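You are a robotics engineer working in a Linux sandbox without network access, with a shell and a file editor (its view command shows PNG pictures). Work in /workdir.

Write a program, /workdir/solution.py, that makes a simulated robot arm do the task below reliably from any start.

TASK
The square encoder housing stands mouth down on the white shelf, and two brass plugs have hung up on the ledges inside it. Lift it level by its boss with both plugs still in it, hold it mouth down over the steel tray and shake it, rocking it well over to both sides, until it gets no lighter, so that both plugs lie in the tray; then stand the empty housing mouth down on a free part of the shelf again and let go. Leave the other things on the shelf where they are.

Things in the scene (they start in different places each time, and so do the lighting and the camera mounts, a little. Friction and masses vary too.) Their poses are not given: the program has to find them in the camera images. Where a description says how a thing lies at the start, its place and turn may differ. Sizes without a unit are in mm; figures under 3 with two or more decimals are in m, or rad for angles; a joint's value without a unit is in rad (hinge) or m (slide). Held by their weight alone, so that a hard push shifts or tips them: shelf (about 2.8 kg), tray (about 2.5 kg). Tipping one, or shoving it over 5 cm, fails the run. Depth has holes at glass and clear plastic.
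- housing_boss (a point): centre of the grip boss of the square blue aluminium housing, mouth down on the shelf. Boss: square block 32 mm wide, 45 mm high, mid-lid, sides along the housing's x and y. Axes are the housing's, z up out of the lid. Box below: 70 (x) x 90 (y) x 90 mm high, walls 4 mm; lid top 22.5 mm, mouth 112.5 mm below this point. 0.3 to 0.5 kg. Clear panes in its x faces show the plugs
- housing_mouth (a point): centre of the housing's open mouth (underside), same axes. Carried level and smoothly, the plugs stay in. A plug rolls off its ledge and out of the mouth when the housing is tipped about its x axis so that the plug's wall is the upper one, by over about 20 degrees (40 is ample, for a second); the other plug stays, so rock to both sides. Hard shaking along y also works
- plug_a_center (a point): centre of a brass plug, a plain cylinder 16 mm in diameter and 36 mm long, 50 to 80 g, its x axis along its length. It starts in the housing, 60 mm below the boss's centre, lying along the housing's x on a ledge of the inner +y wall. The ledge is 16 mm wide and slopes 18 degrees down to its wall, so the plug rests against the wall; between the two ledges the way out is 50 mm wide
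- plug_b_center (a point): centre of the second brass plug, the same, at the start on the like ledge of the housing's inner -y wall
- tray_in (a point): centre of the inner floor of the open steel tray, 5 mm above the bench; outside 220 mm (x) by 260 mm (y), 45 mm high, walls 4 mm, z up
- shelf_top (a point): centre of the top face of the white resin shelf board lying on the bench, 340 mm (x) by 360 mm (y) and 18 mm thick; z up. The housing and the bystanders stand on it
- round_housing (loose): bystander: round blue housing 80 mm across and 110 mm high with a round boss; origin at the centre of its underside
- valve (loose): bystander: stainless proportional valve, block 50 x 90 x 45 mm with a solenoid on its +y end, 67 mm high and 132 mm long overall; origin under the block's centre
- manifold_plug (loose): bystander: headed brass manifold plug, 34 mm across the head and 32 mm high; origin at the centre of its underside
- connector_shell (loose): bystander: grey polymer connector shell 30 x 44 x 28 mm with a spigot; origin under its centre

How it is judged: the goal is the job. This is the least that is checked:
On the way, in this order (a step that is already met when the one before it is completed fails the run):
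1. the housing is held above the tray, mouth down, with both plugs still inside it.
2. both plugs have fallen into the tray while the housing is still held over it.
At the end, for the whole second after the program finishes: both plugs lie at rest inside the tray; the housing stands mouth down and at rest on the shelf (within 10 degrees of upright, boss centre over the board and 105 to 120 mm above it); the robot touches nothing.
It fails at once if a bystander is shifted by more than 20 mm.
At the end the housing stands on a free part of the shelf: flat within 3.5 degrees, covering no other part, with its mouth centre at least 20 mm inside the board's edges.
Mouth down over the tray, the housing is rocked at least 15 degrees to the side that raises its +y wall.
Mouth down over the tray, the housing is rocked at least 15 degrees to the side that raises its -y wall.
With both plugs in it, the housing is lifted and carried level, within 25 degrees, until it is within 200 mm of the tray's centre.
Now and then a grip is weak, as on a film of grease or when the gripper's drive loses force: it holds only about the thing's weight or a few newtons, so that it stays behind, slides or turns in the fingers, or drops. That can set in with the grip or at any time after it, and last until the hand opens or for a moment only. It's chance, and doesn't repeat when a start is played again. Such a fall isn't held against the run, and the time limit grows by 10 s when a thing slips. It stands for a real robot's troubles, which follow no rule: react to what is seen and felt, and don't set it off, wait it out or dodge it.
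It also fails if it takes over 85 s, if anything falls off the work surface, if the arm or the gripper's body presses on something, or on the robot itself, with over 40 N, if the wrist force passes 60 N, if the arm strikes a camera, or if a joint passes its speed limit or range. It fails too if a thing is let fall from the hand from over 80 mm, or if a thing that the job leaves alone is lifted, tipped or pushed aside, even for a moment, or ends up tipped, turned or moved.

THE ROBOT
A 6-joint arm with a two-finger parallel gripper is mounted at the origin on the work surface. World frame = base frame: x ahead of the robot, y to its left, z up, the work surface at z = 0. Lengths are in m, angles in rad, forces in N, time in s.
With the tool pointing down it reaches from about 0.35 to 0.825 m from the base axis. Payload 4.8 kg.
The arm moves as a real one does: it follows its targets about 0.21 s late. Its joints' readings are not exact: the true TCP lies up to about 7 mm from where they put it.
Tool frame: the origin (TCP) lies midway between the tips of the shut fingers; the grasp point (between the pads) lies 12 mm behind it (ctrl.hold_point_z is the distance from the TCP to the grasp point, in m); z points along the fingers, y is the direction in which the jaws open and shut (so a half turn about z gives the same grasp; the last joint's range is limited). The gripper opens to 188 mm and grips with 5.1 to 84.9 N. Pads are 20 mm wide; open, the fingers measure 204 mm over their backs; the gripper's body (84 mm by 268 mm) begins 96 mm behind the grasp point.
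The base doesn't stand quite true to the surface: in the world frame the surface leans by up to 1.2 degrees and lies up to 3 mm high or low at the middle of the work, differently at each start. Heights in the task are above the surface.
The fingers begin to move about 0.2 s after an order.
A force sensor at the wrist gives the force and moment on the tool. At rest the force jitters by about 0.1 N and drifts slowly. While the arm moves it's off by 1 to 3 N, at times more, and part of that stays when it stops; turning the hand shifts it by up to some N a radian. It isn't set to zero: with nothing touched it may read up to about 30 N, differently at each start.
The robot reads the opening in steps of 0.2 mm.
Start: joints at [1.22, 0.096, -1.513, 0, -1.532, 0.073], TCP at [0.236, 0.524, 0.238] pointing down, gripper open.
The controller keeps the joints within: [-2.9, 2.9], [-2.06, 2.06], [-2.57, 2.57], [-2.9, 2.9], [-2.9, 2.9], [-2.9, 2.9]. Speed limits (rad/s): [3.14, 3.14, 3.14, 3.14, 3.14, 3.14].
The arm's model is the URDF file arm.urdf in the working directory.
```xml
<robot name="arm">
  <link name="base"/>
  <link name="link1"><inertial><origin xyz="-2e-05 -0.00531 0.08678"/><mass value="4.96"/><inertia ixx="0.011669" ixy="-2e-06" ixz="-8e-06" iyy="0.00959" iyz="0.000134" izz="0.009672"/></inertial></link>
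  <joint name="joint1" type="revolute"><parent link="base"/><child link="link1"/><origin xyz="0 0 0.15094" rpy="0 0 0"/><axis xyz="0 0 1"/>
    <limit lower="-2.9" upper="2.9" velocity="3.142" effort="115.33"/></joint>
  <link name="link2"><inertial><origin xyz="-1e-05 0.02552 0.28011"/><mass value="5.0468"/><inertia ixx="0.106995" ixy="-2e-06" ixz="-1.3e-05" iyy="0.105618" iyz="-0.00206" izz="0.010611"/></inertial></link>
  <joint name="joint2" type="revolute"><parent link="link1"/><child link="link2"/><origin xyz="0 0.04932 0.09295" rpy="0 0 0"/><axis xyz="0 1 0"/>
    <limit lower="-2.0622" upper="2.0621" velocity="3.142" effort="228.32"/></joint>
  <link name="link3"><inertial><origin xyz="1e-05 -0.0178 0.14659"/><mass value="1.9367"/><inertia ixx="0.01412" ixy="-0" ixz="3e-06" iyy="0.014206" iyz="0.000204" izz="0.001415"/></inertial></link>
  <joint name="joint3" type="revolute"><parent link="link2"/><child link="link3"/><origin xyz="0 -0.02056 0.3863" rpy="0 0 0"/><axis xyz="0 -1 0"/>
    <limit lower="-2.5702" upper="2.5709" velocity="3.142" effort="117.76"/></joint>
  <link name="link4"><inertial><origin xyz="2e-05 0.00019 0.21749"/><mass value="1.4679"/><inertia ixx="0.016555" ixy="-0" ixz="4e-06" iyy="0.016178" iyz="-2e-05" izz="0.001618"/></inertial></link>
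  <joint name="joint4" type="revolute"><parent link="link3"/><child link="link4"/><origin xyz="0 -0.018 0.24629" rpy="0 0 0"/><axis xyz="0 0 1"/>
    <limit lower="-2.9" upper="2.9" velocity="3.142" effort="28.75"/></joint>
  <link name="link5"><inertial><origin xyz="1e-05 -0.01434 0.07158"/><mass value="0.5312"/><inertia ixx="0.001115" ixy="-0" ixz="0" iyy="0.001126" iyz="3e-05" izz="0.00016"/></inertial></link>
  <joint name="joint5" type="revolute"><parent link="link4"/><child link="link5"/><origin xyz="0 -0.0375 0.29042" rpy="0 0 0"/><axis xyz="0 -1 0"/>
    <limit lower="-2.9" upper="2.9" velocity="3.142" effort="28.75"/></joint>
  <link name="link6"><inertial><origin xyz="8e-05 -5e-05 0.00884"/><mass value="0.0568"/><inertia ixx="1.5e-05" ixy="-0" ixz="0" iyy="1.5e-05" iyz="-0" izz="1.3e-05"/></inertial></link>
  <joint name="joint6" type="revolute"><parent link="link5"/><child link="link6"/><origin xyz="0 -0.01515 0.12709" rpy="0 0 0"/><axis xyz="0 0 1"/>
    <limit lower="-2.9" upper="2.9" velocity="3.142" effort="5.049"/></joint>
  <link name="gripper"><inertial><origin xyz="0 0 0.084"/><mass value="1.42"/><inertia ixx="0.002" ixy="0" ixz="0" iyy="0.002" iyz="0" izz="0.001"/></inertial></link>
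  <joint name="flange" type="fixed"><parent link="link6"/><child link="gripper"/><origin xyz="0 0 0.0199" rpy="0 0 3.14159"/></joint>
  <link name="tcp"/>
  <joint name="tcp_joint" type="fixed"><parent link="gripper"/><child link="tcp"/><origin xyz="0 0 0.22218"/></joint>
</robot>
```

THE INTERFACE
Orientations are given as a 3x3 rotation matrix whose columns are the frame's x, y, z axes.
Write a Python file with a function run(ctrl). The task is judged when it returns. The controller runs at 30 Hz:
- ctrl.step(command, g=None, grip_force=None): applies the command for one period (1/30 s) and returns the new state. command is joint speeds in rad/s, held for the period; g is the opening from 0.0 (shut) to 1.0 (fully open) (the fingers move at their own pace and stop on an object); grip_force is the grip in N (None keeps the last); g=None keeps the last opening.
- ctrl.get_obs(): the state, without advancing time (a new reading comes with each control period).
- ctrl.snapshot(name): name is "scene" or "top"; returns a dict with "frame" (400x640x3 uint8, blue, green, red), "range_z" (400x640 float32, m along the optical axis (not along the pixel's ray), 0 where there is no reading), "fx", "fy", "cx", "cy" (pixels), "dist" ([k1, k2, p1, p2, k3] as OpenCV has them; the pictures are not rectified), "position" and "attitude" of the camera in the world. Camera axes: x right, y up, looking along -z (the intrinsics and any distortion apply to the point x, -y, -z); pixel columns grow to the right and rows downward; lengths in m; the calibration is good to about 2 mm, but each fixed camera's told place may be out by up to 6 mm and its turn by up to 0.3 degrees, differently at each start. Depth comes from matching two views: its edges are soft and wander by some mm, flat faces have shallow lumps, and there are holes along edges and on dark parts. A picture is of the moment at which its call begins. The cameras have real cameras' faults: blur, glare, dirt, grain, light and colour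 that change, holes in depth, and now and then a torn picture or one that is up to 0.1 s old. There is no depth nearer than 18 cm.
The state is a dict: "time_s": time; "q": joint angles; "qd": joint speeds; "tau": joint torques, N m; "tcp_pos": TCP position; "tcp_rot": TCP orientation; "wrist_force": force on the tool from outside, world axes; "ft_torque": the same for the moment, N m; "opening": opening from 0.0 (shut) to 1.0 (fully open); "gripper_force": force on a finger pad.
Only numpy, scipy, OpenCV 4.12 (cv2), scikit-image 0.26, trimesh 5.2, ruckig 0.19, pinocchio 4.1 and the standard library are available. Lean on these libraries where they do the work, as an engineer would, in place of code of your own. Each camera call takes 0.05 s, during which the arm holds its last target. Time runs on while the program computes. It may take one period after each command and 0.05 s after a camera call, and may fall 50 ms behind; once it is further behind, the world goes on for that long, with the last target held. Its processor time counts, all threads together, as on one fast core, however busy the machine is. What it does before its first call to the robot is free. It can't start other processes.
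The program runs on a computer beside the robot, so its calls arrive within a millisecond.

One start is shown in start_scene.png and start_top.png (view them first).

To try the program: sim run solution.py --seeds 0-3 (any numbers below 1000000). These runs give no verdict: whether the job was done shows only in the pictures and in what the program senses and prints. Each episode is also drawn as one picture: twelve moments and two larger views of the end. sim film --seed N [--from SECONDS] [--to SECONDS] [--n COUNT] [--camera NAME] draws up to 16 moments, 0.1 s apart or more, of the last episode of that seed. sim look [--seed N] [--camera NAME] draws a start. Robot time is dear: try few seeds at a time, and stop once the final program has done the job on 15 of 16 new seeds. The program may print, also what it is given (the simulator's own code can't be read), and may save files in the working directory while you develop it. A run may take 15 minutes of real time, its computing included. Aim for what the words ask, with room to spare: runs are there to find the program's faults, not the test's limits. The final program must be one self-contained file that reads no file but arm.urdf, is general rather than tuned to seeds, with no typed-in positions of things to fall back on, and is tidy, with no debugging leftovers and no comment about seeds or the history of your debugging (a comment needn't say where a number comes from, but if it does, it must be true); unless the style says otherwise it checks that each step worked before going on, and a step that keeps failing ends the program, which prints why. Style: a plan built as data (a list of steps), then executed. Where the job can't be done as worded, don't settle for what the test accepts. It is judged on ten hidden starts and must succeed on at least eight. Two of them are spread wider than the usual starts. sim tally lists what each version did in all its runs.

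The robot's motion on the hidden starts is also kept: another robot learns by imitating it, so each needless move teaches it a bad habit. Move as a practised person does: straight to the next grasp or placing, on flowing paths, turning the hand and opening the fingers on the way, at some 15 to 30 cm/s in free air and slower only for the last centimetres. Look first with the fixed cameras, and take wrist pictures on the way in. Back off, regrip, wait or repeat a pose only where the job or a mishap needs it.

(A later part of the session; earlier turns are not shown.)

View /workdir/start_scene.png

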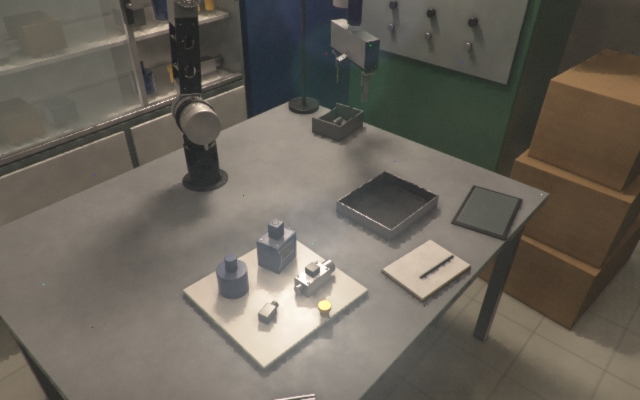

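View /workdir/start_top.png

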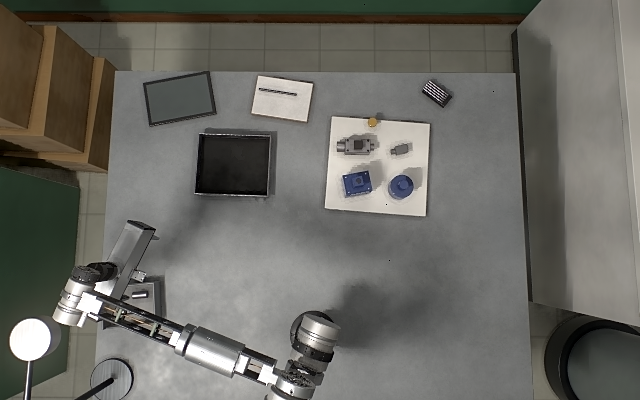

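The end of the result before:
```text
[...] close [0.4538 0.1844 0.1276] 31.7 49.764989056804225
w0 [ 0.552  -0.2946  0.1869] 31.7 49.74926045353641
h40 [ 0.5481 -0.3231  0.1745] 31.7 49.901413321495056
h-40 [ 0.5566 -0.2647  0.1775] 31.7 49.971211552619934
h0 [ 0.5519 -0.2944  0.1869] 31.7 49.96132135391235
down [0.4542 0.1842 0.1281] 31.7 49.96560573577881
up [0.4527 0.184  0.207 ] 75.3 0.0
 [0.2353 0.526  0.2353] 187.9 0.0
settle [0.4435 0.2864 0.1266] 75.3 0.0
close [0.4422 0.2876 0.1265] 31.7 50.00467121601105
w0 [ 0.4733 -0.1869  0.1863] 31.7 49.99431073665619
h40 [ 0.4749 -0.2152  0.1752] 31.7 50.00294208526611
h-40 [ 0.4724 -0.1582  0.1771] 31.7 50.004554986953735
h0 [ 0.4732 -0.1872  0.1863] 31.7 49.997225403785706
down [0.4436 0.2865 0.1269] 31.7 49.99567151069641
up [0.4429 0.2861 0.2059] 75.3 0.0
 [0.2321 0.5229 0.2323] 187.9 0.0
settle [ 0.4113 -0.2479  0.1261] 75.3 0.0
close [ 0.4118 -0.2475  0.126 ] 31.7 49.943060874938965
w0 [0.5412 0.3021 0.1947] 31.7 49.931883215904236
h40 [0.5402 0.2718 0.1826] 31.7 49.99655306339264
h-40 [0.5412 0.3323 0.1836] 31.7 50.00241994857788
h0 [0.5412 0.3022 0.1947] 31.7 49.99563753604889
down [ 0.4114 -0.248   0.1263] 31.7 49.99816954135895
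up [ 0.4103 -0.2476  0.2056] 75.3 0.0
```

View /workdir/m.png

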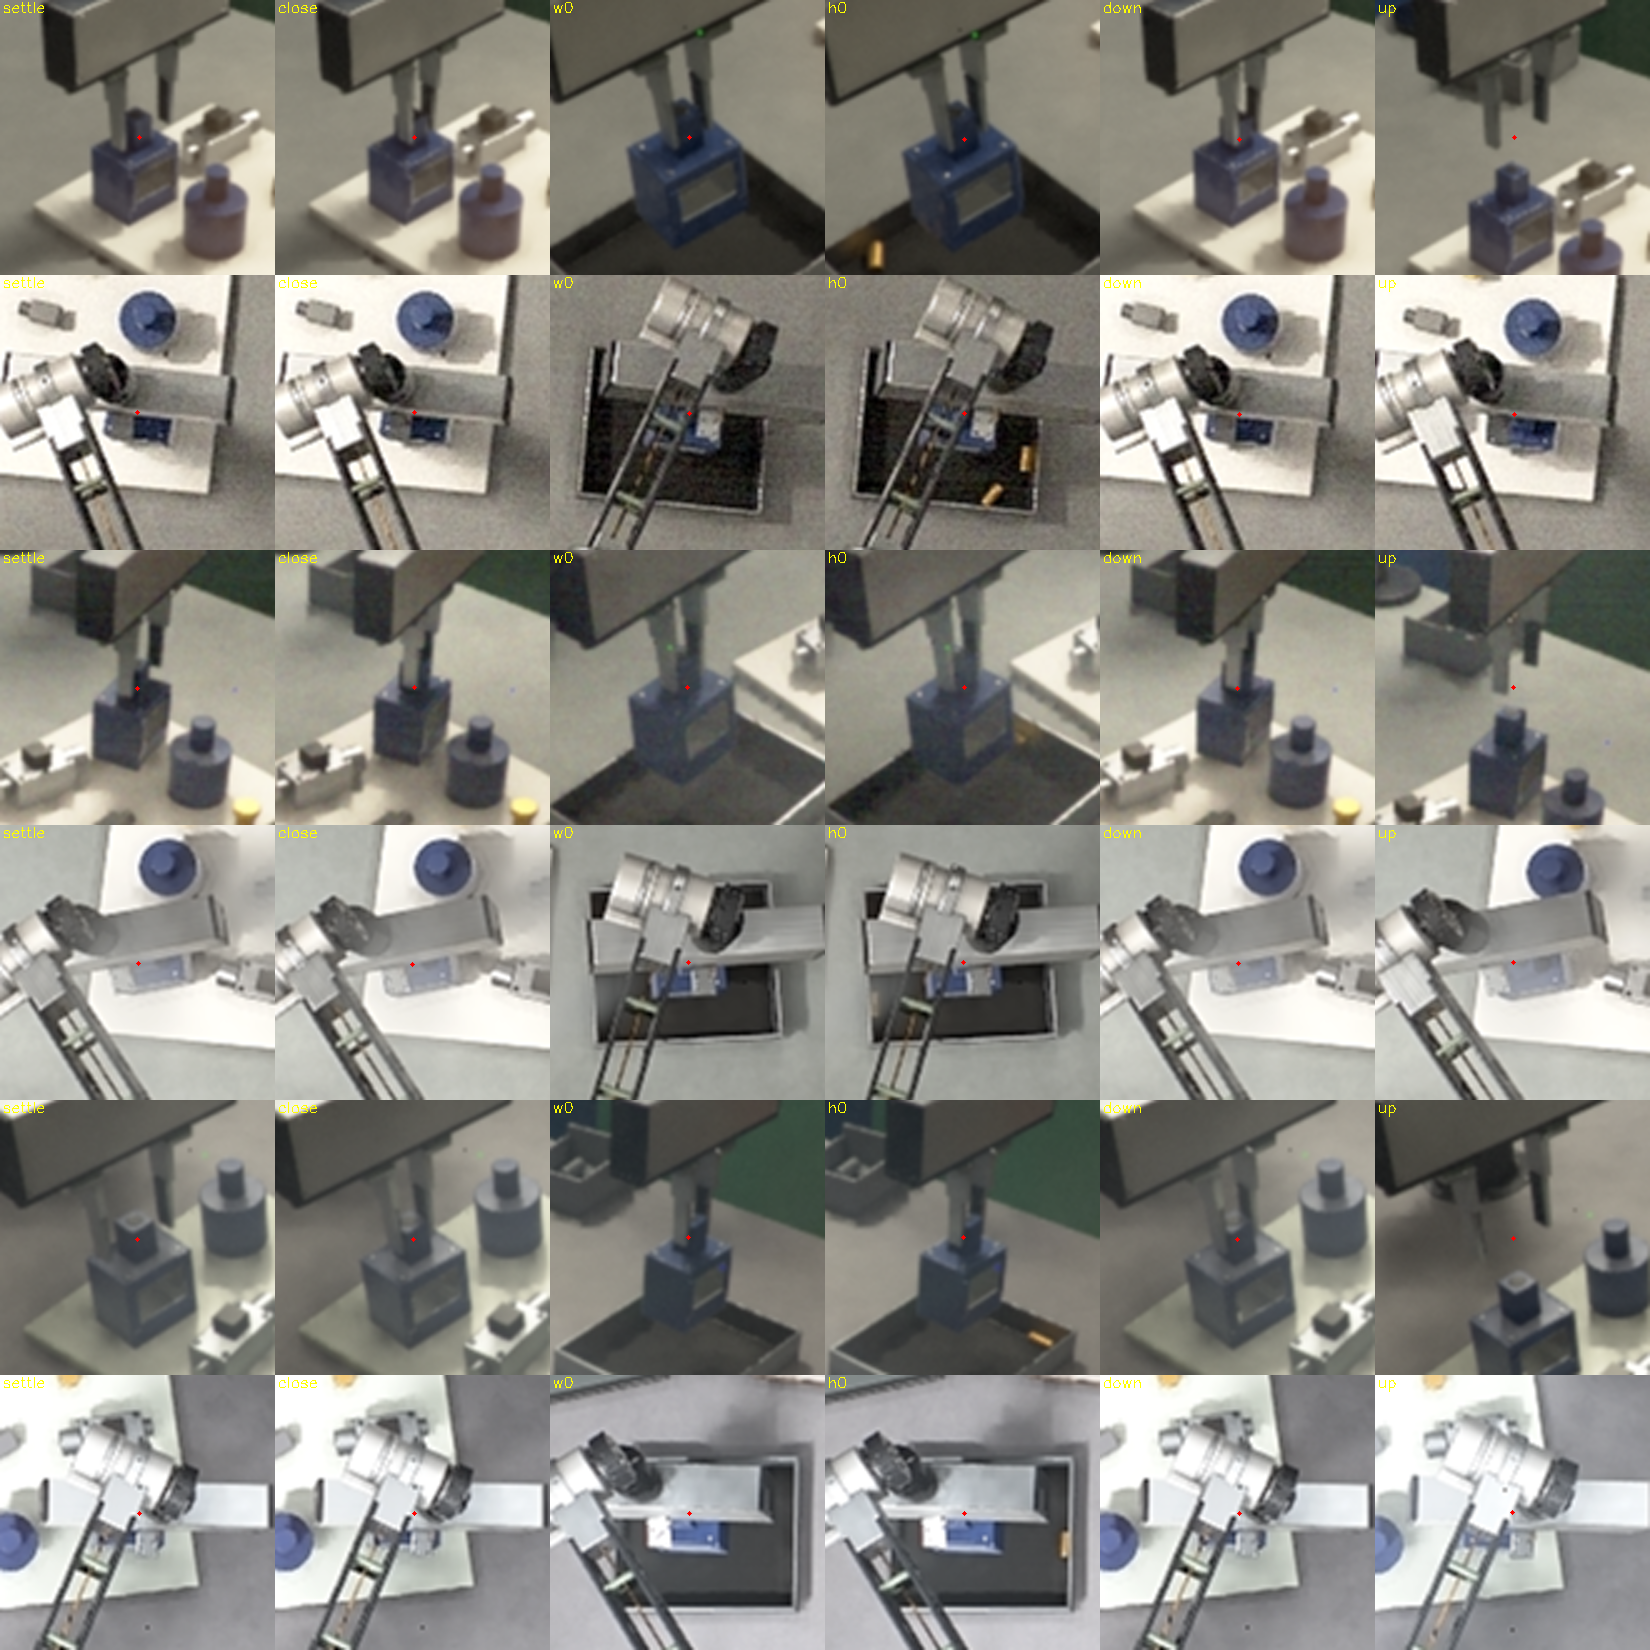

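```bash
cd /workdir; cat > lag.py <<'E'
import pickle,glob,numpy as np
from scipy import signal
for f in glob.glob('data/log_*'):
    L=pickle.load(open(f,'rb'))[0];g=lambda k:np.array([o[k] for o in L]);t=g('time_s');q=g('q');qc=g('qc')
    print(np.round(np.median(q[:-1]-qc[:-1],0)+qc[0]-[1.22, 0.096, -1.513, 0, -1.532, 0.073],4))
    tt=np.arange(t[0],t[-1],1/300);Q=np.array([np.interp(tt,t,q[:,j]) for j in (0,3,4,5)]);C=np.array([np.interp(tt,t,qc[:,j]) for j in (0,3,4,5)])
    res=[]
    for d in np.arange(0,.24,.02):
        for tau in np.arange(0.001,.24,.02):
            a=np.exp(-1/300/tau);y=signal.lfilter([1-a],[1,-a],C-C[:,:1])+C[:,:1];n=int(d*300)
            res.append(((Q[:,n:]-y[:,:len(tt)-n]).std(1).mean(),d,tau))
    print(np.round(sorted(res)[:3],4))
    i=[k for k,o in enumerate(L) if o['tag']=='down'];print(np.round([[L[k]['tcp_pos'][2]*1e3,L[k]['wrist_force'][2]] for k in i[::3]],2).T)
E
python lag.py
cat > reach.py <<'E'
exec(open('exp1.py').read())
class C:
    def get_obs(s): return {'q':np.array([1.22, 0.096, -1.513, 0, -1.532, 0.073])}
a=Arm(C());D=np.diag([-1.,1,-1])@turn(UP,np.pi)
for x in(.36,.42,.5,.6,.68,.74):
  for y in(-.35,-.1,.1,.35):
    q=a.ik(np.array([x,y,.18]),D,np.array([np.arctan2(y,x),.3,-1.5,0,-1.3,0]));Q=[];err=0
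    for ang in np.r_[0:41:2,40:-41:-2]:
        R=turn([1,0,0],np.radians(ang))@D;p=np.array([x,y,.135])-R[:,2]*.045;q=a.ik(p,R,q);Q.append(q);err=max(err,np.linalg.norm(a.fk(q)[0]-p))
    Q=np.array(Q);print(x,y,round(err,4),abs(Q).max(0).round(2),'min|q5|',abs(Q[:,4]).min().round(2),'dq/dang',(abs(np.diff(Q,axis=0)).max()/np.radians(2)).round(2))
E
python reach.py
```

```text
[-0.      0.0003 -0.0001  0.     -0.0002 -0.0001]
[[0.0028 0.08   0.121 ]
 [0.003  0.1    0.101 ]
 [0.0031 0.06   0.141 ]]
[[129.42 127.77 127.11 126.94 126.91 126.92 126.89 126.87]
 [-24.56 -24.46 -24.31 -23.84 -23.54 -23.06 -22.63 -22.45]]
[-0.0001  0.0004 -0.0001 -0.     -0.0002 -0.0001]
[[0.003  0.08   0.121 ]
 [0.0031 0.1    0.101 ]
 [0.0033 0.06   0.141 ]]
[[130.46 128.81 128.35 128.26 128.24 128.2  128.19 128.15]
 [-23.17 -23.06 -21.67 -20.66 -19.95 -19.25 -18.53 -17.96]]
[ 0.0001  0.0004 -0.0001 -0.     -0.0002 -0.0001]
[[0.0029 0.08   0.121 ]
 [0.003  0.1    0.101 ]
 [0.0031 0.06   0.141 ]]
[[128.96 127.31 126.66 126.37 126.31 126.29 126.3  126.29]
 [-10.7  -10.42 -10.47 -10.41 -10.17  -9.88  -9.68  -9.41]]
0.36 -0.35 0.0 [0.99 0.52 2.31 0.75 1.95 0.95] min|q5| 1.2 dq/dang 1.35
0.36 -0.1 0.0 [0.73 0.48 2.24 0.59 1.76 0.75] min|q5| 1.48 dq/dang 1.22
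0.36 0.1 0.0 [0.87 0.48 2.13 0.65 1.74 0.91] min|q5| 1.47 dq/dang 1.24
0.36 0.35 0.0 [1.1  0.52 2.18 0.71 1.92 1.08] min|q5| 1.2 dq/dang 1.41
0.42 -0.35 0.0 [0.92 0.6  2.17 0.75 1.96 0.87] min|q5| 1.19 dq/dang 1.31
0.42 -0.1 0.0 [0.66 0.3  2.11 0.62 1.74 0.69] min|q5| 1.43 dq/dang 1.12
0.42 0.1 0.0 [0.78 0.3  1.99 0.66 1.71 0.84] min|q5| 1.43 dq/dang 1.12
0.42 0.35 0.0 [1.02 0.6  2.04 0.73 1.93 1.  ] min|q5| 1.2 dq/dang 1.32
0.5 -0.35 0.0 [0.84 0.74 1.98 0.76 1.99 0.76] min|q5| 1.19 dq/dang 1.23
0.5 -0.1 0.0 [0.58 0.28 1.92 0.64 1.72 0.61] min|q5| 1.4 dq/dang 1.02
0.5 0.1 0.0 [0.69 0.28 1.8  0.67 1.69 0.75] min|q5| 1.41 dq/dang 1.03
0.5 0.35 0.0 [0.94 0.74 1.85 0.73 1.95 0.89] min|q5| 1.22 dq/dang 1.2
0.6 -0.35 0.0 [0.76 0.99 1.71 0.75 2.07 0.63] min|q5| 1.22 dq/dang 1.24
0.6 -0.1 0.0 [0.5  0.49 1.65 0.66 1.73 0.51] min|q5| 1.41 dq/dang 1.02
0.6 0.1 0.0 [0.6  0.49 1.54 0.68 1.69 0.65] min|q5| 1.42 dq/dang 1.02
0.6 0.35 0.0 [0.84 0.99 1.58 0.73 2.02 0.75] min|q5| 1.26 dq/dang 1.14
0.68 -0.35 0.1351 [0.71 2.11 1.32 0.86 2.59 0.62] min|q5| 1.56 dq/dang 33.41
0.68 -0.1 0.0 [0.45 0.68 1.4  0.67 1.76 0.43] min|q5| 1.44 dq/dang 1.01
0.68 0.1 0.0 [0.54 0.68 1.29 0.68 1.72 0.56] min|q5| 1.46 dq/dang 1.01
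0.68 0.35 0.0575 [0.77 1.71 1.33 0.72 2.39 0.63] min|q5| 1.31 dq/dang 19.1
0.74 -0.35 1.489 [285.84  76.71 115.02 298.51  55.   257.45] min|q5| 1.1 dq/dang 5149.32
0.74 -0.1 0.0 [0.42 0.85 1.19 0.67 1.81 0.36] min|q5| 1.49 dq/dang 1.0
0.74 0.1 0.0 [0.5  0.85 1.07 0.68 1.77 0.48] min|q5| 1.52 dq/dang 1.01
0.74 0.35 1.5574 [181.58  51.96  63.61 228.79  90.01 120.25] min|q5| 1.36 dq/dang 3744.86
```

```bash
cd /workdir; cat > solution.py <<'E'
"""Shake two plugs out of the square housing into the tray, and stand the housing back on the shelf.

The job is the list of steps PLAN, at the end of the file. Every step checks its own result. When the grip
fails, the executor puts recovery steps in front of what is left to do.

Poses are pinocchio SE3s in the world frame. The housing's pose is that of the centre of its boss.
"""
import itertools
from collections import Counter, deque, namedtuple

import cv2
import numpy as np
import pinocchio as pin
import ruckig
from scipy import ndimage, optimize

cv2.setNumThreads(1)

# The things (m, N).
BOX = np.array([0.070, 0.090, 0.090])
BOSS = np.array([0.032, 0.032, 0.045])
MOUTH = 0.1125                      # the mouth lies this far below the boss's centre
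PLUG_LEVEL = 0.060                  # and the plugs this far
PLUG_AREA = 0.016 * 0.036
TWO_PLUGS = 0.9                     # more than one plug can weigh, less than two can
NO_CHANGE = 0.25                    # half the lightest plug
SHELF = np.array([0.340, 0.360, 0.018])
TRAY = np.array([0.220, 0.260, 0.045])
TRAY_WALL = 0.004
TRAY_FLOOR = 0.005

# The robot.
DT = 1 / 30
START_JOINTS = np.array([1.22, 0.096, -1.513, 0, -1.532, 0.073])
JOINT_RANGE = np.array([2.85, 2.0, 2.52, 2.85, 2.85, 2.85])
JOINT_SPEED = 2.2
FULL_OPENING = 0.188
MID_REACH = np.array([0.58, 0.0])

# The way the job is done.
FREE_SPEED, NEAR_SPEED, TOUCH_SPEED = 0.27, 0.12, 0.03
ACCELERATION, JERK = 0.7, 3.5
TURN_RADIUS = 0.25                  # a turn is timed like a move of its arc at this radius
JAW_GAP = 0.080
GRIP, LIGHT_GRIP = 70.0, 20.0
CLEARANCE = 0.038                   # under the carried housing
ROCK_ANGLE, ROCK_DWELL = np.radians(40), 0.7
BUMP_FORCE = 22.0
MAX_ROUNDS, MAX_TRIES = 4, 4

X, Y, Z = np.eye(3)


class Failure(Exception):
    """The job cannot go on."""


class Unreachable(Failure):
    """The arm cannot follow a path."""


class Mishap(Exception):
    """A step went wrong in a way that can be put right."""


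class Slipped(Mishap):
    """The housing is still in the fingers, but no longer held firmly."""


def shift(offset):
    return pin.SE3(np.eye(3), np.asarray(offset, float))


def turn(axis, angle):
    return pin.SE3(pin.exp3(axis * angle), np.zeros(3))


def carry_points(pose, points):
    return points @ pose.rotation.T + pose.translation


def angle_between(a, b):
    return np.linalg.norm(pin.log3(a.rotation.T @ b.rotation))


def tilt(pose):
    return np.arccos(np.clip(pose.rotation[2, 2], -1, 1))


def raised(pose, rise):
    return shift(Z * rise) * pose


def nearer_way_round(pose, other):
    """The pose or its half turn about its own z, whichever is the lesser turn from the other."""
    return min(pose, pose * turn(Z, np.pi), key=lambda p: angle_between(p, other))


# ---------------------------------------------------------------- cameras

class Camera:
    """A fixed camera and its last picture, freed of lens distortion."""

    def __init__(self, ctrl, name):
        self.ctrl, self.name = ctrl, name
        shot = ctrl.snapshot(name)
        self.K = np.array([[shot["fx"], 0, shot["cx"]], [0, shot["fy"], shot["cy"]], [0, 0, 1]])
        self.origin = np.array(shot["position"], float)
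        self.axes = np.asarray(shot["attitude"]) * [1, -1, -1]
        v, u = np.indices(shot["range_z"].shape)
        self.maps = cv2.initUndistortRectifyMap(self.K, np.asarray(shot["dist"], float), None, self.K,
                                                u.shape[::-1], cv2.CV_32F)
        self.rays = np.dstack([u, v, np.ones_like(u)]) @ (self.axes @ np.linalg.inv(self.K)).T
        self.depth_scale = 1.0
        self.develop([shot, ctrl.snapshot(name), ctrl.snapshot(name)])

    def look(self, count=3):
        self.develop([self.ctrl.snapshot(self.name) for _ in range(count)])

    def develop(self, shots):
        """The median of several shots sheds grain and torn pictures."""
        frame, depth = (np.sort([s[key] for s in shots], axis=0)[len(shots) // 2] for key in ("frame", "range_z"))
        self.colour = cv2.remap(frame, *self.maps, cv2.INTER_LINEAR).astype(np.float32)
        self.depth = cv2.remap(np.where(depth > 0, depth, np.nan), *self.maps, cv2.INTER_NEAREST)
        blue, green, red = cv2.split(self.colour + 25)
        self.shade = np.log((blue + green + red) / 3)
        self.warmth = np.log(red / blue)
        self.slope_cache = {}

    def points(self):
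        return self.origin + self.rays * (self.depth * self.depth_scale)[..., None]

    def pixels(self, points):
        p = (points - self.origin) @ self.axes @ self.K.T
        return p[..., :2] / p[..., 2:]

    def screened(self, points):
        """Which points lie well behind what the camera sees there."""
        seen = sample(self.depth, self.pixels(points)) * self.depth_scale
        return seen < (points - self.origin) @ self.axes[:, 2] - 0.06

    def slopes(self, blur):
        """Gradients of shade and warmth: four channels."""
        if blur not in self.slope_cache:
            soft = cv2.GaussianBlur(self.shade, (0, 0), blur), cv2.GaussianBlur(self.warmth, (0, 0), blur + 0.5)
            self.slope_cache[blur] = [cv2.Sobel(s, -1, dx, 1 - dx, ksize=1, scale=blur / 2)
                                      for s in soft for dx in (1, 0)]
        return self.slope_cache[blur]


def sample(image, pixels):
    return ndimage.map_coordinates(image, np.moveaxis(pixels, -1, 0)[::-1], order=1, mode="nearest")


# ---------------------------------------------------------------- the housing's shape in a picture

def box_edges(size, centre):
    """Points along a box's edges, each with the edge's direction and the normals of its two faces."""
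    rows = []
    for a, b, c in ((X, Y, Z), (Y, Z, X), (Z, X, Y)):
        for sb, sc in itertools.product((-1, 1), repeat=2):
            for t in np.linspace(-0.42, 0.42, round(size @ a / 0.006)):
                rows.append([centre + size * (t * a + (sb * b + sc * c) / 2), a, sb * b, sc * c])
    return np.array(rows)


PARTS = [(BOX, Z * (BOX[2] / 2 - MOUTH)), (BOSS, np.zeros(3))]
EDGES = np.concatenate([box_edges(*part) for part in PARTS])

# Freedoms of a fit: rows of (shift, turn) in the housing's frame, each about a pixel's worth.
ANY_WAY = np.diag([0.003, 0.003, 0.003, 0.06, 0.06, 0.06])
STANDING = ANY_WAY[[0, 1, 5]]


def nudged(pose, by):
    return pose * pin.SE3(pin.exp3(by[3:]), by[:3])


def surface_distance(pose, points):
    """Signed distance of points from the housing's surface."""
    local = carry_points(pose.inverse(), points)
    gaps = [np.abs(local - centre) - size / 2 for size, centre in PARTS]
    return np.min([np.linalg.norm(np.maximum(g, 0), axis=-1) + np.minimum(g.max(-1), 0) for g in gaps], axis=0)


def self_hidden(points, eye):
    """Which points the housing hides from the eye, all in its own frame."""
    hidden = np.zeros(len(points), bool)
    for size, centre in PARTS:
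        t = (centre + np.array([-1, 1])[:, None, None] * (size / 2 - 0.001) - points) / (eye - points + 1e-9)
        hidden |= np.maximum(t.min(0).max(1), 0) < t.max(0).min(1)
    return hidden


class Outline:
    """The housing's edges as a camera sees them, for poses near the one given."""

    def __init__(self, camera, pose):
        self.camera = camera
        eye = pose.actInv(camera.origin)
        facing = np.einsum("nij,nj->ni", EDGES[:, 2:], eye - EDGES[:, 0]) > 0
        seen = facing.any(1) & ~self_hidden(EDGES[:, 0], eye)
        self.points, along, outward = EDGES[seen, 0], EDGES[seen, 1], EDGES[seen, 2] + EDGES[seen, 3]
        beside = self.points + 0.002 * outward
        self.silhouette = ~facing[seen].all(1) & ~self_hidden(beside, 2 * beside - eye)
        here, ahead, out = (camera.pixels(carry_points(pose, self.points + 0.005 * d)) for d in (0, along, outward))
        length = np.linalg.norm(ahead - here, axis=1) + 1e-9
        normal = (ahead - here)[:, ::-1] * [1, -1] / length[:, None]
        self.normal = normal.T * np.sign((normal * (out - here)).sum(1))
        self.weight = length / length.sum() * ~camera.screened(carry_points(pose, self.points))

    def score(self, pose, blur):
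        """How well the edges lie on changes of shade, and the silhouette on a change away from blue."""
        pixels = self.camera.pixels(carry_points(pose, self.points))
        slopes = np.reshape([sample(s, pixels) for s in self.camera.slopes(blur)], (2, 2, -1))
        shade, warmth = (slopes * self.normal).sum(1)
        contrast = np.where(self.silhouette, np.maximum(shade, -0.6 * shade) + 2 * warmth, 0.6 * np.abs(shade))
        return self.weight @ (contrast / np.sqrt(np.abs(contrast) + 0.03))


Fit = namedtuple("Fit", "score pose")


def best(fits):
    return max(fits, key=lambda fit: fit.score)


def fit_outline(cameras, pose, freedoms, blurs=(2.0, 0.8)):
    n = len(freedoms)
    for blur in blurs:
        outlines = [Outline(camera, pose) for camera in cameras]
        result = optimize.minimize(
            lambda x: -sum(o.score(nudged(pose, x @ freedoms), blur) for o in outlines), np.zeros(n),
            method="Nelder-Mead", options=dict(initial_simplex=blur * np.eye(n + 1, n, -1), xatol=0.1, fatol=1e-3))
        pose = nudged(pose, result.x @ freedoms)
    return Fit(-result.fun / len(cameras), pose)


def fit_surface(points, pose):
    """Fit the housing to depth points, which are rough: it turns only where they call for it."""
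    result = optimize.least_squares(
        lambda x: np.r_[surface_distance(nudged(pose, x @ ANY_WAY), points) / 0.005, 0.5 * x[3:]],
        np.zeros(6), loss="soft_l1", diff_step=0.05, max_nfev=15, ftol=0.005)
    return Fit(-result.cost / len(points), nudged(pose, result.x @ ANY_WAY))


# ---------------------------------------------------------------- the bench

class Bench:
    """What lies where on the bench, from both cameras."""

    CELL, CELLS = 0.004, 350

    def __init__(self, ctrl):
        self.top, self.scene = self.cameras = [Camera(ctrl, "top"), Camera(ctrl, "scene")]
        planes = [self.fit_plane(camera) for camera in self.cameras]
        self.lean = np.mean(planes, axis=0)[:2]
        for camera, plane in zip(self.cameras, planes):
            camera.depth_scale = camera.origin[2] / (camera.origin[2] - plane[2])
        self.grid = (np.dstack(np.indices((self.CELLS, self.CELLS))) - self.CELLS / 2) * self.CELL + MID_REACH
        self.shelf = self.find_rectangle("shelf", SHELF, +1)
        self.tray = self.find_rectangle("tray", TRAY - [2 * TRAY_WALL, 2 * TRAY_WALL, 0], -1)
        self.home = self.find_standing_housing()
        self.relief = self.map_relief()
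        self.empty_tray = self.tray_warmth()

    @staticmethod
    def fit_plane(camera):
        p = camera.points()[::3, ::3].reshape(-1, 3)
        p = p[(np.abs(p - [*MID_REACH, 0]) < [0.35, 0.55, 0.05]).all(1)]
        basis = np.c_[p[:, :2] - MID_REACH, np.ones(len(p))]
        keep = np.ones(len(p), bool)
        for band in (0.02, 0.012, 0.01, 0.01, 0.01):
            plane = np.linalg.lstsq(basis[keep], p[keep, 2], rcond=None)[0]
            keep = np.abs(p[:, 2] - basis @ plane) < band
        return plane

    def point(self, xy, height):
        return np.concatenate([xy, ((xy - MID_REACH) @ self.lean + height)[..., None]], axis=-1)

    def height(self, points):
        return points[..., 2] - (points[..., :2] - MID_REACH) @ self.lean

    def pose(self, xy, height, yaw):
        """A pose square to the bench."""
        lean = turn(np.cross(Z, [*-self.lean, 1]), 1.0)
        return shift(self.point(xy[:2], height)) * lean * turn(Z, yaw)

    def at_height(self, pose, height):
        return raised(pose, height - self.height(pose.translation))

    def inset(self, xy, rectangle, size):
        """How far places lie inside a rectangle's edges."""
        local = (xy[..., :2] - rectangle.translation[:2]) @ rectangle.rotation[:2, :2]
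        return (size[:2] / 2 - np.abs(local)).min(-1)

    def cells(self, points):
        index = np.round((points[..., :2] - self.grid[0, 0]) / self.CELL).astype(int)
        return tuple(np.moveaxis(np.clip(index, 0, self.CELLS - 1), -1, 0))

    def find_rectangle(self, name, size, sign):
        """Find a rectangle of known size and height, brighter (sign +1) or darker (-1) than its surround."""
        n, raised_grid = self.CELLS, self.point(self.grid, size[2])
        plans = sign * np.dstack([sample(c.shade, c.pixels(raised_grid)) for c in self.cameras])
        half = np.round(size[:2] / 2 / self.CELL).astype(int)

        def placings(yaw):
            warp = cv2.getRotationMatrix2D((n / 2, n / 2), -np.degrees(yaw), 1)
            soft = cv2.blur(cv2.warpAffine(plans, warp, (n, n), borderMode=cv2.BORDER_REPLICATE), (3, 3))
            steps = [np.tanh(4 * (np.roll(soft, -2, axis) - np.roll(soft, 2, axis))) for axis in (0, 1)]
            step_x, step_y = ((s[..., 0] + s[..., 1]) / 2 for s in steps)
            for (hx, hy), quarter in ((half, 0), (half[::-1], np.pi / 2)):
                gx, gy = cv2.blur(step_x, (2 * hy, 1)), cv2.blur(step_y, (1, 2 * hx))
                sides = np.array([np.roll(gx, hx, 0), -np.roll(gx, -hx, 0), np.roll(gy, hy, 1), -np.roll(gy, -hy, 1)])
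                score = sides.mean(0) + sides.min(0)
                cell = np.unravel_index(score.argmax(), score.shape)
                xy = MID_REACH + pin.exp3(Z * yaw)[:2, :2] @ (self.grid[cell] - MID_REACH)
                yield Fit(score[cell], (xy, yaw + quarter))

        yaw = 0.0
        for offsets in (np.arange(-44, 45, 4), np.arange(-2, 3)):
            score, (xy, found_yaw) = best(fit for d in offsets for fit in placings(yaw + np.radians(d)))
            yaw = (found_yaw + np.pi / 4) % (np.pi / 2) - np.pi / 4
        if score < 0.45:
            raise Mishap(f"the {name} is not to be seen")
        return self.pose(xy, 0.0, found_yaw)

    def height_map(self, camera):
        points = camera.points().reshape(-1, 3)
        points = points[np.abs(self.height(points)) < 0.19]
        heights = np.zeros((self.CELLS, self.CELLS), np.float32)
        np.maximum.at(heights, self.cells(points), self.height(points))
        return cv2.medianBlur(cv2.morphologyEx(heights, cv2.MORPH_CLOSE, np.ones((3, 3))), 3)

    def find_standing_housing(self):
        """The housing is the bulkiest tall thing on the shelf. Its outline gives its exact pose."""
        tall = sum(np.clip(self.height_map(camera) - 0.08, 0, 0.06) for camera in self.cameras)
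        bulk = cv2.GaussianBlur(tall, (0, 0), 0.02 / self.CELL) * (self.inset(self.grid, self.shelf, SHELF) > 0)
        xy = self.grid[np.unravel_index(bulk.argmax(), bulk.shape)]
        starts = [self.pose(xy, SHELF[2] + MOUTH, yaw) for yaw in np.radians(np.arange(-90, 90, 22.5))]
        score, (top, scene) = best(
            Fit(sum(f.score for f in fits) / 2, [f.pose for f in fits])
            for fits in ([fit_outline([c], start, STANDING) for c in self.cameras] for start in starts)
            if angle_between(fits[0].pose, fits[1].pose) < 0.25 or start is starts[0])
        gap = scene.translation - top.translation
        if bulk.max() < 0.02 or score < 0.1 or np.linalg.norm(gap) > 0.035:
            raise Mishap("the housing is not to be seen on the shelf")

        # The slanting camera is trusted less along its line of sight. Both are then set to agree on the result.
        sight = (top.translation - self.scene.origin) * [1, 1, 0]
        sight /= np.linalg.norm(sight)
        position = top.translation + 0.5 * gap - 0.25 * (gap @ sight) * sight
        self.top.origin += position - top.translation
        self.scene.origin += position - scene.translation
        return pin.SE3(pin.SE3.Interpolate(top, scene, 0.4).rotation, position)

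    def map_relief(self):
        """Height of everything but the housing. Depth rounds off the tops of things, so these are raised."""
        seen = self.height_map(self.top)
        seen[surface_distance(self.home, self.point(self.grid, SHELF[2] + BOX[2] / 2)) < 0.018] = 0
        relief = np.where(seen > 0.036, seen + 0.010, 0.0)
        relief = np.maximum(relief, SHELF[2] * (self.inset(self.grid, self.shelf, SHELF) > 0))
        in_tray = self.inset(self.grid, self.tray, TRAY)
        return np.where(in_tray > 2 * TRAY_WALL, TRAY_FLOOR, np.where(in_tray > -TRAY_WALL, TRAY[2], relief))

    def skyline(self, start, end):
        """Places along a straight way, and the highest thing that the housing passes over at each."""
        way = np.linspace(start[:2], end[:2], 40)
        reach = round((np.linalg.norm(BOX[:2]) / 2 + 0.012) / self.CELL)
        disc = cv2.getStructuringElement(cv2.MORPH_ELLIPSE, (2 * reach + 1, 2 * reach + 1))
        return way, cv2.dilate(self.relief.astype(np.float32), disc)[self.cells(way)]

    def headroom(self, points):
        """The least height of any of the points above what lies under it."""
        return (self.height(points) - ndimage.maximum_filter(self.relief, 5)[self.cells(points)]).min()

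    def find_loose_housing(self):
        """Find the housing however it has fallen: from the depth points that stand above the relief."""
        for camera in self.cameras:
            camera.look()
        ground = ndimage.maximum_filter(self.relief, 7)
        points = np.concatenate([camera.points().reshape(-1, 3) for camera in self.cameras])
        points = points[(np.abs(points - [*MID_REACH, 0.1]) < [0.33, 0.6, 0.1]).all(1)]
        points = points[self.height(points) > np.maximum(ground[self.cells(points)] + 0.015, 0.04)]
        crowd = np.zeros_like(self.relief)
        np.add.at(crowd, self.cells(points), 1)
        crowd = cv2.GaussianBlur(crowd, (0, 0), 0.03 / self.CELL)
        centre = self.grid[np.unravel_index(crowd.argmax(), crowd.shape)]
        points = points[np.linalg.norm(points[:, :2] - centre, axis=1) < 0.11]
        if len(points) < 150:
            return None
        points = points[::max(1, len(points) // 300)]

        middle = shift(np.median(points, axis=0) - 0.025 * Z)
        rests = [(turn(X, 0), 180)] + [(turn(axis, a), 360) for axis in (X, Y) for a in (np.pi / 4, np.pi / 2)]
        rough = [fit_surface(points, middle * turn(Z, yaw) * rest * shift(Z * PLUG_LEVEL))
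                 for rest, span in rests for yaw in np.radians(np.arange(0, span, 45))]
        rough.sort(key=lambda fit: -fit.score)
        fine = [fit_outline(self.cameras, fit.pose, ANY_WAY, (2.0, 1.2, 0.8)) for fit in rough[:8]]
        misfit = lambda pose: np.minimum(np.abs(surface_distance(pose, points)), 0.015).mean()
        found = best(Fit(fit.score - 15 * misfit(fit.pose), fit.pose) for fit in fine)
        return found.pose if misfit(found.pose) < 0.008 else None

    def tray_warmth(self):
        """Red over blue of the tray's floor from above, in grey levels; NaN elsewhere and where it is screened."""
        floor = self.point(self.grid, TRAY_FLOOR + 0.008)
        inside = self.inset(self.grid, self.tray, TRAY) > 0
        warmth = np.full(inside.shape, np.nan)
        seen = sample(self.top.colour[..., 2] - self.top.colour[..., 0], self.top.pixels(floor[inside]))
        warmth[inside] = np.where(self.top.screened(floor[inside]), np.nan, seen)
        return warmth

    def brass_in_tray(self):
        """The places in the tray that have turned brass-coloured."""
        self.top.look(1)
        change = self.tray_warmth() - self.empty_tray
        if np.isnan(change).all():
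            return np.empty((0, 2))
        change = cv2.blur(np.nan_to_num(change - np.nanmedian(change)), (2, 2))
        return self.grid[change > max(18, 0.4 * change.max())]


# ---------------------------------------------------------------- the arm

# A straight move to a pose. The next leg sets in when this one has `blend` metres left to go.
Leg = namedtuple("Leg", "pose speed blend", defaults=(FREE_SPEED, 0.0))


def progress(length, speed):
    """The share of a move that is done after each period, with limited acceleration and jerk."""
    move, course = ruckig.InputParameter(1), ruckig.Trajectory(1)
    move.target_position, move.max_velocity = [length], [speed]
    move.max_acceleration, move.max_jerk = [ACCELERATION], [JERK]
    ruckig.Ruckig(1).calculate(move, course)
    times = np.minimum(np.arange(DT, course.duration + 1.5 * DT, DT), course.duration)
    return np.array([course.at_time(t)[0][0] for t in times]) / length


class Arm:
    """Moves the hand, whose frame is the tool's, but with its origin at the grasp point."""

    def __init__(self, ctrl):
        self.ctrl = ctrl
        self.model = pin.buildModelFromUrdf("arm.urdf")
        self.data = self.model.createData()
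        tcp = self.model.frames[self.model.getFrameId("tcp")]
        self.frame = self.model.addFrame(pin.Frame(
            "hand", tcp.parentJoint, tcp.placement * shift(-Z * ctrl.hold_point_z), pin.FrameType.OP_FRAME))
        self.data = self.model.createData()
        self.state = ctrl.get_obs()
        # The joints sag a little under their targets, and the commanded speeds move the targets.
        at_start = np.abs(self.state["q"] - START_JOINTS).max() < 0.012
        self.target = np.array(START_JOINTS if at_start else self.state["q"])
        self.forces = deque([self.state["wrist_force"]], maxlen=30)
        self.zero = self.state["wrist_force"]
        self.gap, self.grip = FULL_OPENING, GRIP
        self.watch = None

    def hand(self, q=None):
        pin.framesForwardKinematics(self.model, self.data, self.target if q is None else q)
        return self.data.oMf[self.frame].copy()

    def opening(self):
        return self.state["opening"] * FULL_OPENING

    def force(self, periods):
        return np.mean(list(self.forces)[-periods:], axis=0) - self.zero

    def solve(self, pose, q):
        for _ in range(12):
            now = self.hand(q)
            error = np.r_[pose.translation - now.translation, pin.log3(pose.rotation @ now.rotation.T)]
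            if np.abs(error).max() < 2e-5:
                if (np.abs(q) > JOINT_RANGE).any():
                    break
                return q
            J = pin.computeFrameJacobian(self.model, self.data, q, self.frame, pin.LOCAL_WORLD_ALIGNED)
            q = q + np.linalg.solve(J.T @ J + 1e-5 * np.eye(6), J.T @ error)
        raise Unreachable(f"the arm cannot bring the hand to {pose.translation.round(3)}")

    def path(self, legs, held=pin.SE3.Identity(), q=None):
        """Joint targets that take a frame fixed in the hand along the legs, which overlap into one flowing move."""
        q = self.target if q is None else q
        start = last = self.hand(q) * held
        moves, begin = [], 0
        for leg in legs:
            travel, spin = leg.pose.translation - last.translation, pin.log3(leg.pose.rotation @ last.rotation.T)
            length = max(np.linalg.norm(travel), TURN_RADIUS * np.linalg.norm(spin), 1e-5)
            shares = progress(length, leg.speed)
            moves.append((begin, shares, travel, spin))
            begin += np.searchsorted(shares * length, length - leg.blend - 1e-6) + 1
            last = leg.pose
        targets = [q]
        for tick in range(max(begin + len(shares) for begin, shares, _, _ in moves)):
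            position, rotation = start.translation, start.rotation
            for begin, shares, travel, spin in moves:
                if tick >= begin:
                    share = shares[min(tick - begin, len(shares) - 1)]
                    position, rotation = position + share * travel, pin.exp3(share * spin) @ rotation
            targets.append(self.solve(pin.SE3(rotation, position) * held.inverse(), targets[-1]))
        haste = np.abs(np.diff(targets, axis=0)).max() / DT / JOINT_SPEED
        if haste > 2:
            raise Unreachable("the way leads too near a singular pose")
        ticks = np.linspace(0, len(targets) - 1, int(np.ceil((len(targets) - 1) * max(haste, 1))) + 1)[1:]
        return np.transpose([np.interp(ticks, np.arange(len(targets)), joint) for joint in np.transpose(targets)])

    def step(self, target):
        speeds = np.clip((target - self.target) / DT, -JOINT_SPEED, JOINT_SPEED)
        self.state = self.ctrl.step(speeds, g=self.gap / FULL_OPENING, grip_force=self.grip)
        self.target = self.target + speeds * DT
        self.forces.append(self.state["wrist_force"])

    def halt(self):
        """Draw the targets back to where the joints are, so that the arm does not run on."""
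        self.step(self.state["q"])

    def follow(self, targets, until=lambda: False):
        """Step through joint targets; tells whether `until` came true, which ends the move."""
        for target in targets:
            self.step(target)
            if until():
                return True
            if np.linalg.norm(self.force(2)) > BUMP_FORCE:
                self.halt()
                raise Mishap("the hand has run into something")
            if self.watch:
                self.watch()
        return False

    def move(self, legs, held=pin.SE3.Identity(), until=lambda: False):
        return self.follow(self.path(legs, held), until)

    def stay(self, seconds, until=lambda: False):
        return self.follow([self.target] * round(seconds / DT), until)


def hand_points():
    """Points on the undersides of the open fingers and of the gripper's body, in the hand's frame."""
    fingers = itertools.product((-0.01, 0.01), (-JAW_GAP / 2 - 0.01, JAW_GAP / 2 + 0.01, -0.02, 0.02),
                                np.linspace(-0.09, 0.012, 8))
    body = itertools.product((-0.045, 0, 0.045), np.linspace(-0.135, 0.135, 15), np.linspace(-0.24, -0.096, 8))
    return np.array([*fingers, *body])


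# ---------------------------------------------------------------- the steps

class Job:
    """The steps of the job and what they share."""

    def __init__(self, ctrl):
        self.ctrl = ctrl
        self.arm = Arm(ctrl)
        self.bench = None
        self.housing = None         # its pose while it is not held
        self.held = None            # its pose in the hand's frame while it is
        self.slack = 0              # periods for which the fingers have not pressed as told
        self.emptied = False

    # -- sensing the grip

    def carried(self):
        return self.arm.hand() * self.held

    def watch_grip(self):
        arm = self.arm
        if arm.opening() < BOSS[1] - 0.008:
            raise Mishap("the housing has slipped out of the fingers")
        self.slack = self.slack + 1 if arm.state["gripper_force"] < 0.4 * arm.grip else 0
        if self.slack >= 4:
            raise Slipped("the fingers have lost their force")

    def slip_seen(self):
        """Look how the housing sits in the fingers, and tell whether it has slid or turned there."""
        expected = self.arm.hand(self.arm.state["q"]) * self.held
        across, jaws, _ = self.held.rotation
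        freedoms = np.array([np.r_[0.003 * across, 0, 0, 0], np.r_[0.003 * Z, 0, 0, 0], np.r_[0, 0, 0, 0.06 * jaws]])
        camera = self.bench.scene
        for count in (1, 3):
            camera.look(count)
            firm = fit_outline([camera], expected, freedoms, (0.8,))
            loose = best(fit_outline([camera], expected * shift(-Z * drop), freedoms) for drop in (0.01, 0.025))
            change = expected.inverse() * (loose if loose.score > 1.1 * firm.score else firm).pose
            if change.translation[2] > -0.009 and tilt(change) < np.radians(8):
                return False
        self.held = self.held * change
        return True

    def weigh(self):
        """The load on the wrist once the arm has come to rest, with a look at the grip meanwhile."""
        self.arm.stay(0.35)
        if self.slip_seen():
            raise Slipped("the housing has moved in the fingers")
        self.arm.stay(0.35)
        return -self.arm.force(10)[2]

    # -- ways

    def over_tray(self):
        """Where the housing is rocked: its x axis points at the robot, so that the wrist swings sideways."""
        centre = self.bench.tray.translation
        pose = self.bench.pose(centre, TRAY[2] + CLEARANCE + MOUTH, np.arctan2(centre[1], centre[0]))
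        return nearer_way_round(pose, self.carried())

    def way_to(self, goal):
        """Legs that take the housing level to the goal, no higher than the things on the way call for."""
        bench, here = self.bench, self.carried()
        way, skyline = bench.skyline(here.translation, goal.translation)
        needed = skyline + CLEARANCE + MOUTH
        now, final = bench.height(here.translation), bench.height(goal.translation)
        cruise = max(needed.max(), final)
        span = np.linalg.norm(way - way[0], axis=1)
        lead_in = span[np.argmax(needed > now + 0.005)] if cruise > now + 0.005 else 0.0
        lead_out = span[np.argmax(needed[::-1] > final + 0.005)] if cruise > final + 0.005 else 0.0
        above = bench.at_height(here if tilt(here) < 0.1 else pin.SE3(goal.rotation, here.translation), cruise)
        return [Leg(above, 0.2, 0.025 + lead_in), Leg(bench.at_height(goal, cruise), blend=0.025 + 0.7 * lead_out),
                Leg(goal, 0.2)]

    def reach_for(self, grasp):
        """Legs that bring the open hand to a grasp, along the fingers for the last stretch."""
        bench, here = self.bench, self.arm.hand()
        before = grasp * shift(-Z * 0.075)
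        safe = max(bench.height(before.translation), 0.19)
        legs = [Leg(bench.at_height(before, safe), blend=0.035), Leg(grasp, NEAR_SPEED)]
        if safe > bench.height(before.translation) + 0.005:
            legs.insert(1, Leg(before, 0.2, 0.015))
        if bench.height(here.translation) < 0.18:
            legs.insert(0, Leg(bench.at_height(here, safe), 0.2, 0.02))
        return legs

    def close_on(self, grasp):
        """Go to a grasp, close the fingers and check that the boss is between them."""
        arm = self.arm
        arm.gap, arm.grip = JAW_GAP, GRIP
        arm.move(self.reach_for(grasp))
        arm.stay(0.15)
        arm.gap = 0.0
        arm.stay(0.2)
        arm.zero = arm.zero + arm.force(4)
        arm.stay(1.2, until=lambda: arm.state["gripper_force"] > 0.8 * GRIP and arm.opening() < BOSS[1] + 0.002)
        arm.stay(0.1)
        if abs(arm.opening() - BOSS[1]) > 0.004:
            raise Mishap(f"the fingers have closed to {1000 * arm.opening():.0f} mm, not on the boss")
        self.held = grasp.inverse() * self.housing
        self.slack, arm.watch = 0, self.watch_grip

    def lower_onto(self, spot, margin):
        """Carry the housing to just over a spot and let it down until the surface takes its weight."""
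        arm = self.arm
        hover = raised(spot, margin)
        legs = self.way_to(hover)
        legs[-1] = Leg(hover, 0.15, 0.004)
        path = arm.path([*legs, Leg(raised(spot, -0.02), TOUCH_SPEED)], self.held)
        heights = np.array([(arm.hand(q) * self.held).translation[2] for q in path])
        last_stretch = np.flatnonzero(heights >= hover.translation[2] + 0.004).max(initial=0)
        arm.follow(path[:last_stretch])
        arm.grip = LIGHT_GRIP       # the boss can give way in the fingers if it lands early
        if not arm.follow(path[last_stretch:], until=lambda: arm.force(2)[2] > -1.0):
            raise Mishap("the housing has met no surface")
        arm.halt()
        arm.watch = None
        self.housing = spot

    def spot_in_tray(self):
        """A place to stand the housing in the tray, clear of the plugs."""
        bench, brass = self.bench, self.bench.brass_in_tray()
        offsets = sorted(itertools.product((0, -0.03, 0.03), (0, -0.045, 0.045)), key=np.linalg.norm)
        places = carry_points(bench.tray, np.c_[offsets, np.zeros(len(offsets))])
        room = [np.linalg.norm(brass - place[:2], axis=1).min(initial=0.07) for place in places]
        return bench.point(places[np.argmax(room)][:2], TRAY_FLOOR + MOUTH)

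    # -- the plan's steps

    def survey(self):
        self.bench = Bench(self.ctrl)
        self.housing = self.bench.home

    def grip_boss(self):
        """Grip the boss from above, the jaws along the housing's y axis so that they bear the rocking squarely."""
        self.close_on(nearer_way_round(self.housing * turn(X, np.pi), self.arm.hand()))
        # The boss is now centred between the jaws, which shows how far off the camera is from the arm.
        camera = self.bench.scene
        camera.look(1)
        seen = fit_outline([camera], self.housing, STANDING).pose.translation - self.housing.translation
        if np.linalg.norm(seen) < 0.03:
            camera.origin -= seen

    def carry_to_tray(self):
        if not self.emptied:
            self.arm.move(self.way_to(self.over_tray()), self.held)

    def shake_out(self):
        """Rock about the plugs' level, until a round takes nothing off or both plugs' weight is gone."""
        if self.emptied:
            return
        arm, to_pivot = self.arm, shift(-Z * PLUG_LEVEL)
        level, pivot = self.carried() * to_pivot, self.held * to_pivot
        full = last = self.weigh()
        for _ in range(MAX_ROUNDS):
            for side in (1, -1):
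                arm.move([Leg(level * turn(X, side * ROCK_ANGLE))], pivot)
                arm.stay(ROCK_DWELL)
            arm.move([Leg(level)], pivot)
            weight = self.weigh()
            if full - weight > TWO_PLUGS or last - weight < NO_CHANGE:
                print(f"rocked the housing from {full:.2f} N down to {weight:.2f} N")
                self.emptied = True
                return
            last = weight
        raise Failure("the housing's weight does not settle")

    def stand_on_shelf(self):
        """Back onto the place it came from, which is known to be free."""
        self.lower_onto(nearer_way_round(self.bench.home, self.carried()), 0.010)

    def open_hand(self):
        arm = self.arm
        arm.watch, self.held, arm.gap = None, None, JAW_GAP
        if not arm.stay(1.5, until=lambda: arm.opening() > JAW_GAP - 0.015):
            raise Failure("the fingers do not open")

    def withdraw(self):
        self.arm.move([Leg(self.arm.hand() * shift(-Z * 0.075), 0.2)])

    def inspect(self):
        bench = self.bench
        self.arm.stay(0.2)
        bench.scene.look()
        seen = fit_outline([bench.scene], self.housing, STANDING)
        if seen.score < 0.08 or np.linalg.norm(seen.pose.translation - self.housing.translation) > 0.025:
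            raise Mishap("the housing does not stand where it was put")
        brass = len(bench.brass_in_tray()) * bench.CELL ** 2 / PLUG_AREA
        print(f"the housing stands on the shelf; brass seen in the tray: {brass:.1f} plugs' worth")

    # -- recovery steps

    def set_down(self):
        """Stand the slipping housing on the nearer of its own place and the tray's floor."""
        self.arm.watch = None
        here = self.carried()
        home = nearer_way_round(self.bench.home, here)
        if np.linalg.norm((home.translation - here.translation)[:2]) < np.linalg.norm(
                (self.bench.tray.translation - here.translation)[:2]):
            spot = home
        else:
            spot = pin.SE3(self.over_tray().rotation, self.spot_in_tray())
        self.lower_onto(spot, 0.025)
        if abs(self.arm.opening() - BOSS[1]) > 0.004:
            raise Mishap("the housing has slipped out of the fingers")

    def regrip(self):
        self.grip_boss()

    def look_for_housing(self):
        """Raise the hand and look; unless the housing plainly stands, look again with the arm out of the way."""
        arm, bench = self.arm, self.bench
        here = arm.hand()
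        up = bench.at_height(here * shift(-Z * 0.04), 0.25)
        yaw = np.arctan2(here.rotation[1, 0], here.rotation[0, 0])
        above = pin.SE3((turn(Z, yaw) * turn(X, np.pi)).rotation, up.translation)
        arm.move([Leg(here * shift(-Z * 0.04), 0.2, 0.025), Leg(up, blend=0.04), Leg(above)])
        arm.stay(0.2)
        self.housing = bench.find_loose_housing()
        if self.housing is None or tilt(self.housing) > 0.1:
            arm.move([Leg(turn(Z, -0.5 * np.sign(here.translation[1])) * above)])
            arm.stay(0.2)
            self.housing = bench.find_loose_housing()
        if self.housing is None:
            raise Mishap("the housing is not to be seen")

    def pick_up(self):
        """Take the housing as it is found; if it lies on its side, first stand it in the tray."""
        if tilt(self.housing) > np.radians(25):
            self.stand_up()
        self.grip_boss()

    def stand_up(self):
        raise Failure("lying")


Step = namedtuple("Step", "name action")

SURVEY = Step("find the shelf, the tray and the housing", Job.survey)
OPEN = Step("open the hand", Job.open_hand)
WITH_HOUSING = [
    Step("carry the housing level over the tray", Job.carry_to_tray),
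    Step("rock it until it gets no lighter", Job.shake_out),
    Step("stand it on the shelf", Job.stand_on_shelf),
    OPEN,
    Step("withdraw", Job.withdraw),
    Step("check the result", Job.inspect),
]
PLAN = [SURVEY, Step("grip the boss", Job.grip_boss), *WITH_HOUSING]
AFTER_SLIP = [Step("set the housing down", Job.set_down), OPEN, Step("grip the boss afresh", Job.regrip),
              *WITH_HOUSING]
AFTER_LOSS = [OPEN, Step("look for the housing", Job.look_for_housing), Step("pick it up", Job.pick_up),
              *WITH_HOUSING]


def run(ctrl):
    job, steps, mishaps = Job(ctrl), deque(PLAN), Counter()
    while steps:
        step = steps.popleft()
        try:
            step.action(job)
        except Mishap as mishap:
            print(f"{step.name}: {mishap}")
            mishaps[step] += 1
            if mishaps[step] >= MAX_TRIES:
                print(f"stopped: '{step.name}' keeps failing")
                return
            steps = deque(PLAN if step is SURVEY else AFTER_SLIP if isinstance(mishap, Slipped) else AFTER_LOSS)
        except Failure as failure:
            print(f"stopped at '{step.name}': {failure}")
            return
    print("done")
E
cat > t2.py <<'E'
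from solution import *
import pickle,glob,time,sys
class Fake:
    def __init__(s,d): s.d=d;s.i=0
    def snapshot(s,n): s.i+=1;return s.d[n][s.i%3]
for f in sorted(glob.glob('data/cap_*')):
    d=pickle.load(open(f,'rb'));t=time.time();b=Bench(Fake(d))
    yaw=lambda p:round(np.degrees(np.arctan2(p.rotation[1,0],p.rotation[0,0])),1)
    print(f,round(time.time()-t,2),b.home.translation.round(4),yaw(b.home),[(round(r.score,3),yaw(r.pose)) for r in (fit_outline([c],b.home,STANDING) for c in b.cameras)],[((c.origin-d[c.name][0]['position'])*1e3).round(1) for c in b.cameras],b.relief[b.inset(b.grid,b.shelf,SHELF)>0].max().round(3))
    t=time.time();p=b.find_loose_housing();print('    loose',round(time.time()-t,2),p and ((p.translation-b.home.translation).round(4),np.degrees(tilt(p)).round(1),yaw(p)))
E
OMP_NUM_THREADS=1 python t2.py
```

```text
Traceback (most recent call last):
  File "/workdir/t2.py", line 7, in <module>
    d=pickle.load(open(f,'rb'));t=time.time();b=Bench(Fake(d))
                                                ~~~~~^^^^^^^^^
  File "/workdir/solution.py", line 263, in __init__
    self.home = self.find_standing_housing()
                ~~~~~~~~~~~~~~~~~~~~~~~~~~^^
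  File "/workdir/solution.py", line 341, in find_standing_housing
    score, (top, scene) = best(
                          ~~~~^
  File "/workdir/solution.py", line 225, in best
    return max(fits, key=lambda fit: fit.score)
  File "/workdir/solution.py", line 344, in <genexpr>
    if angle_between(fits[0].pose, fits[1].pose) < 0.25 or start is starts[0])
                                                           ^^^^^
NameError: name 'start' is not defined. Did you mean: 'starts'?
```

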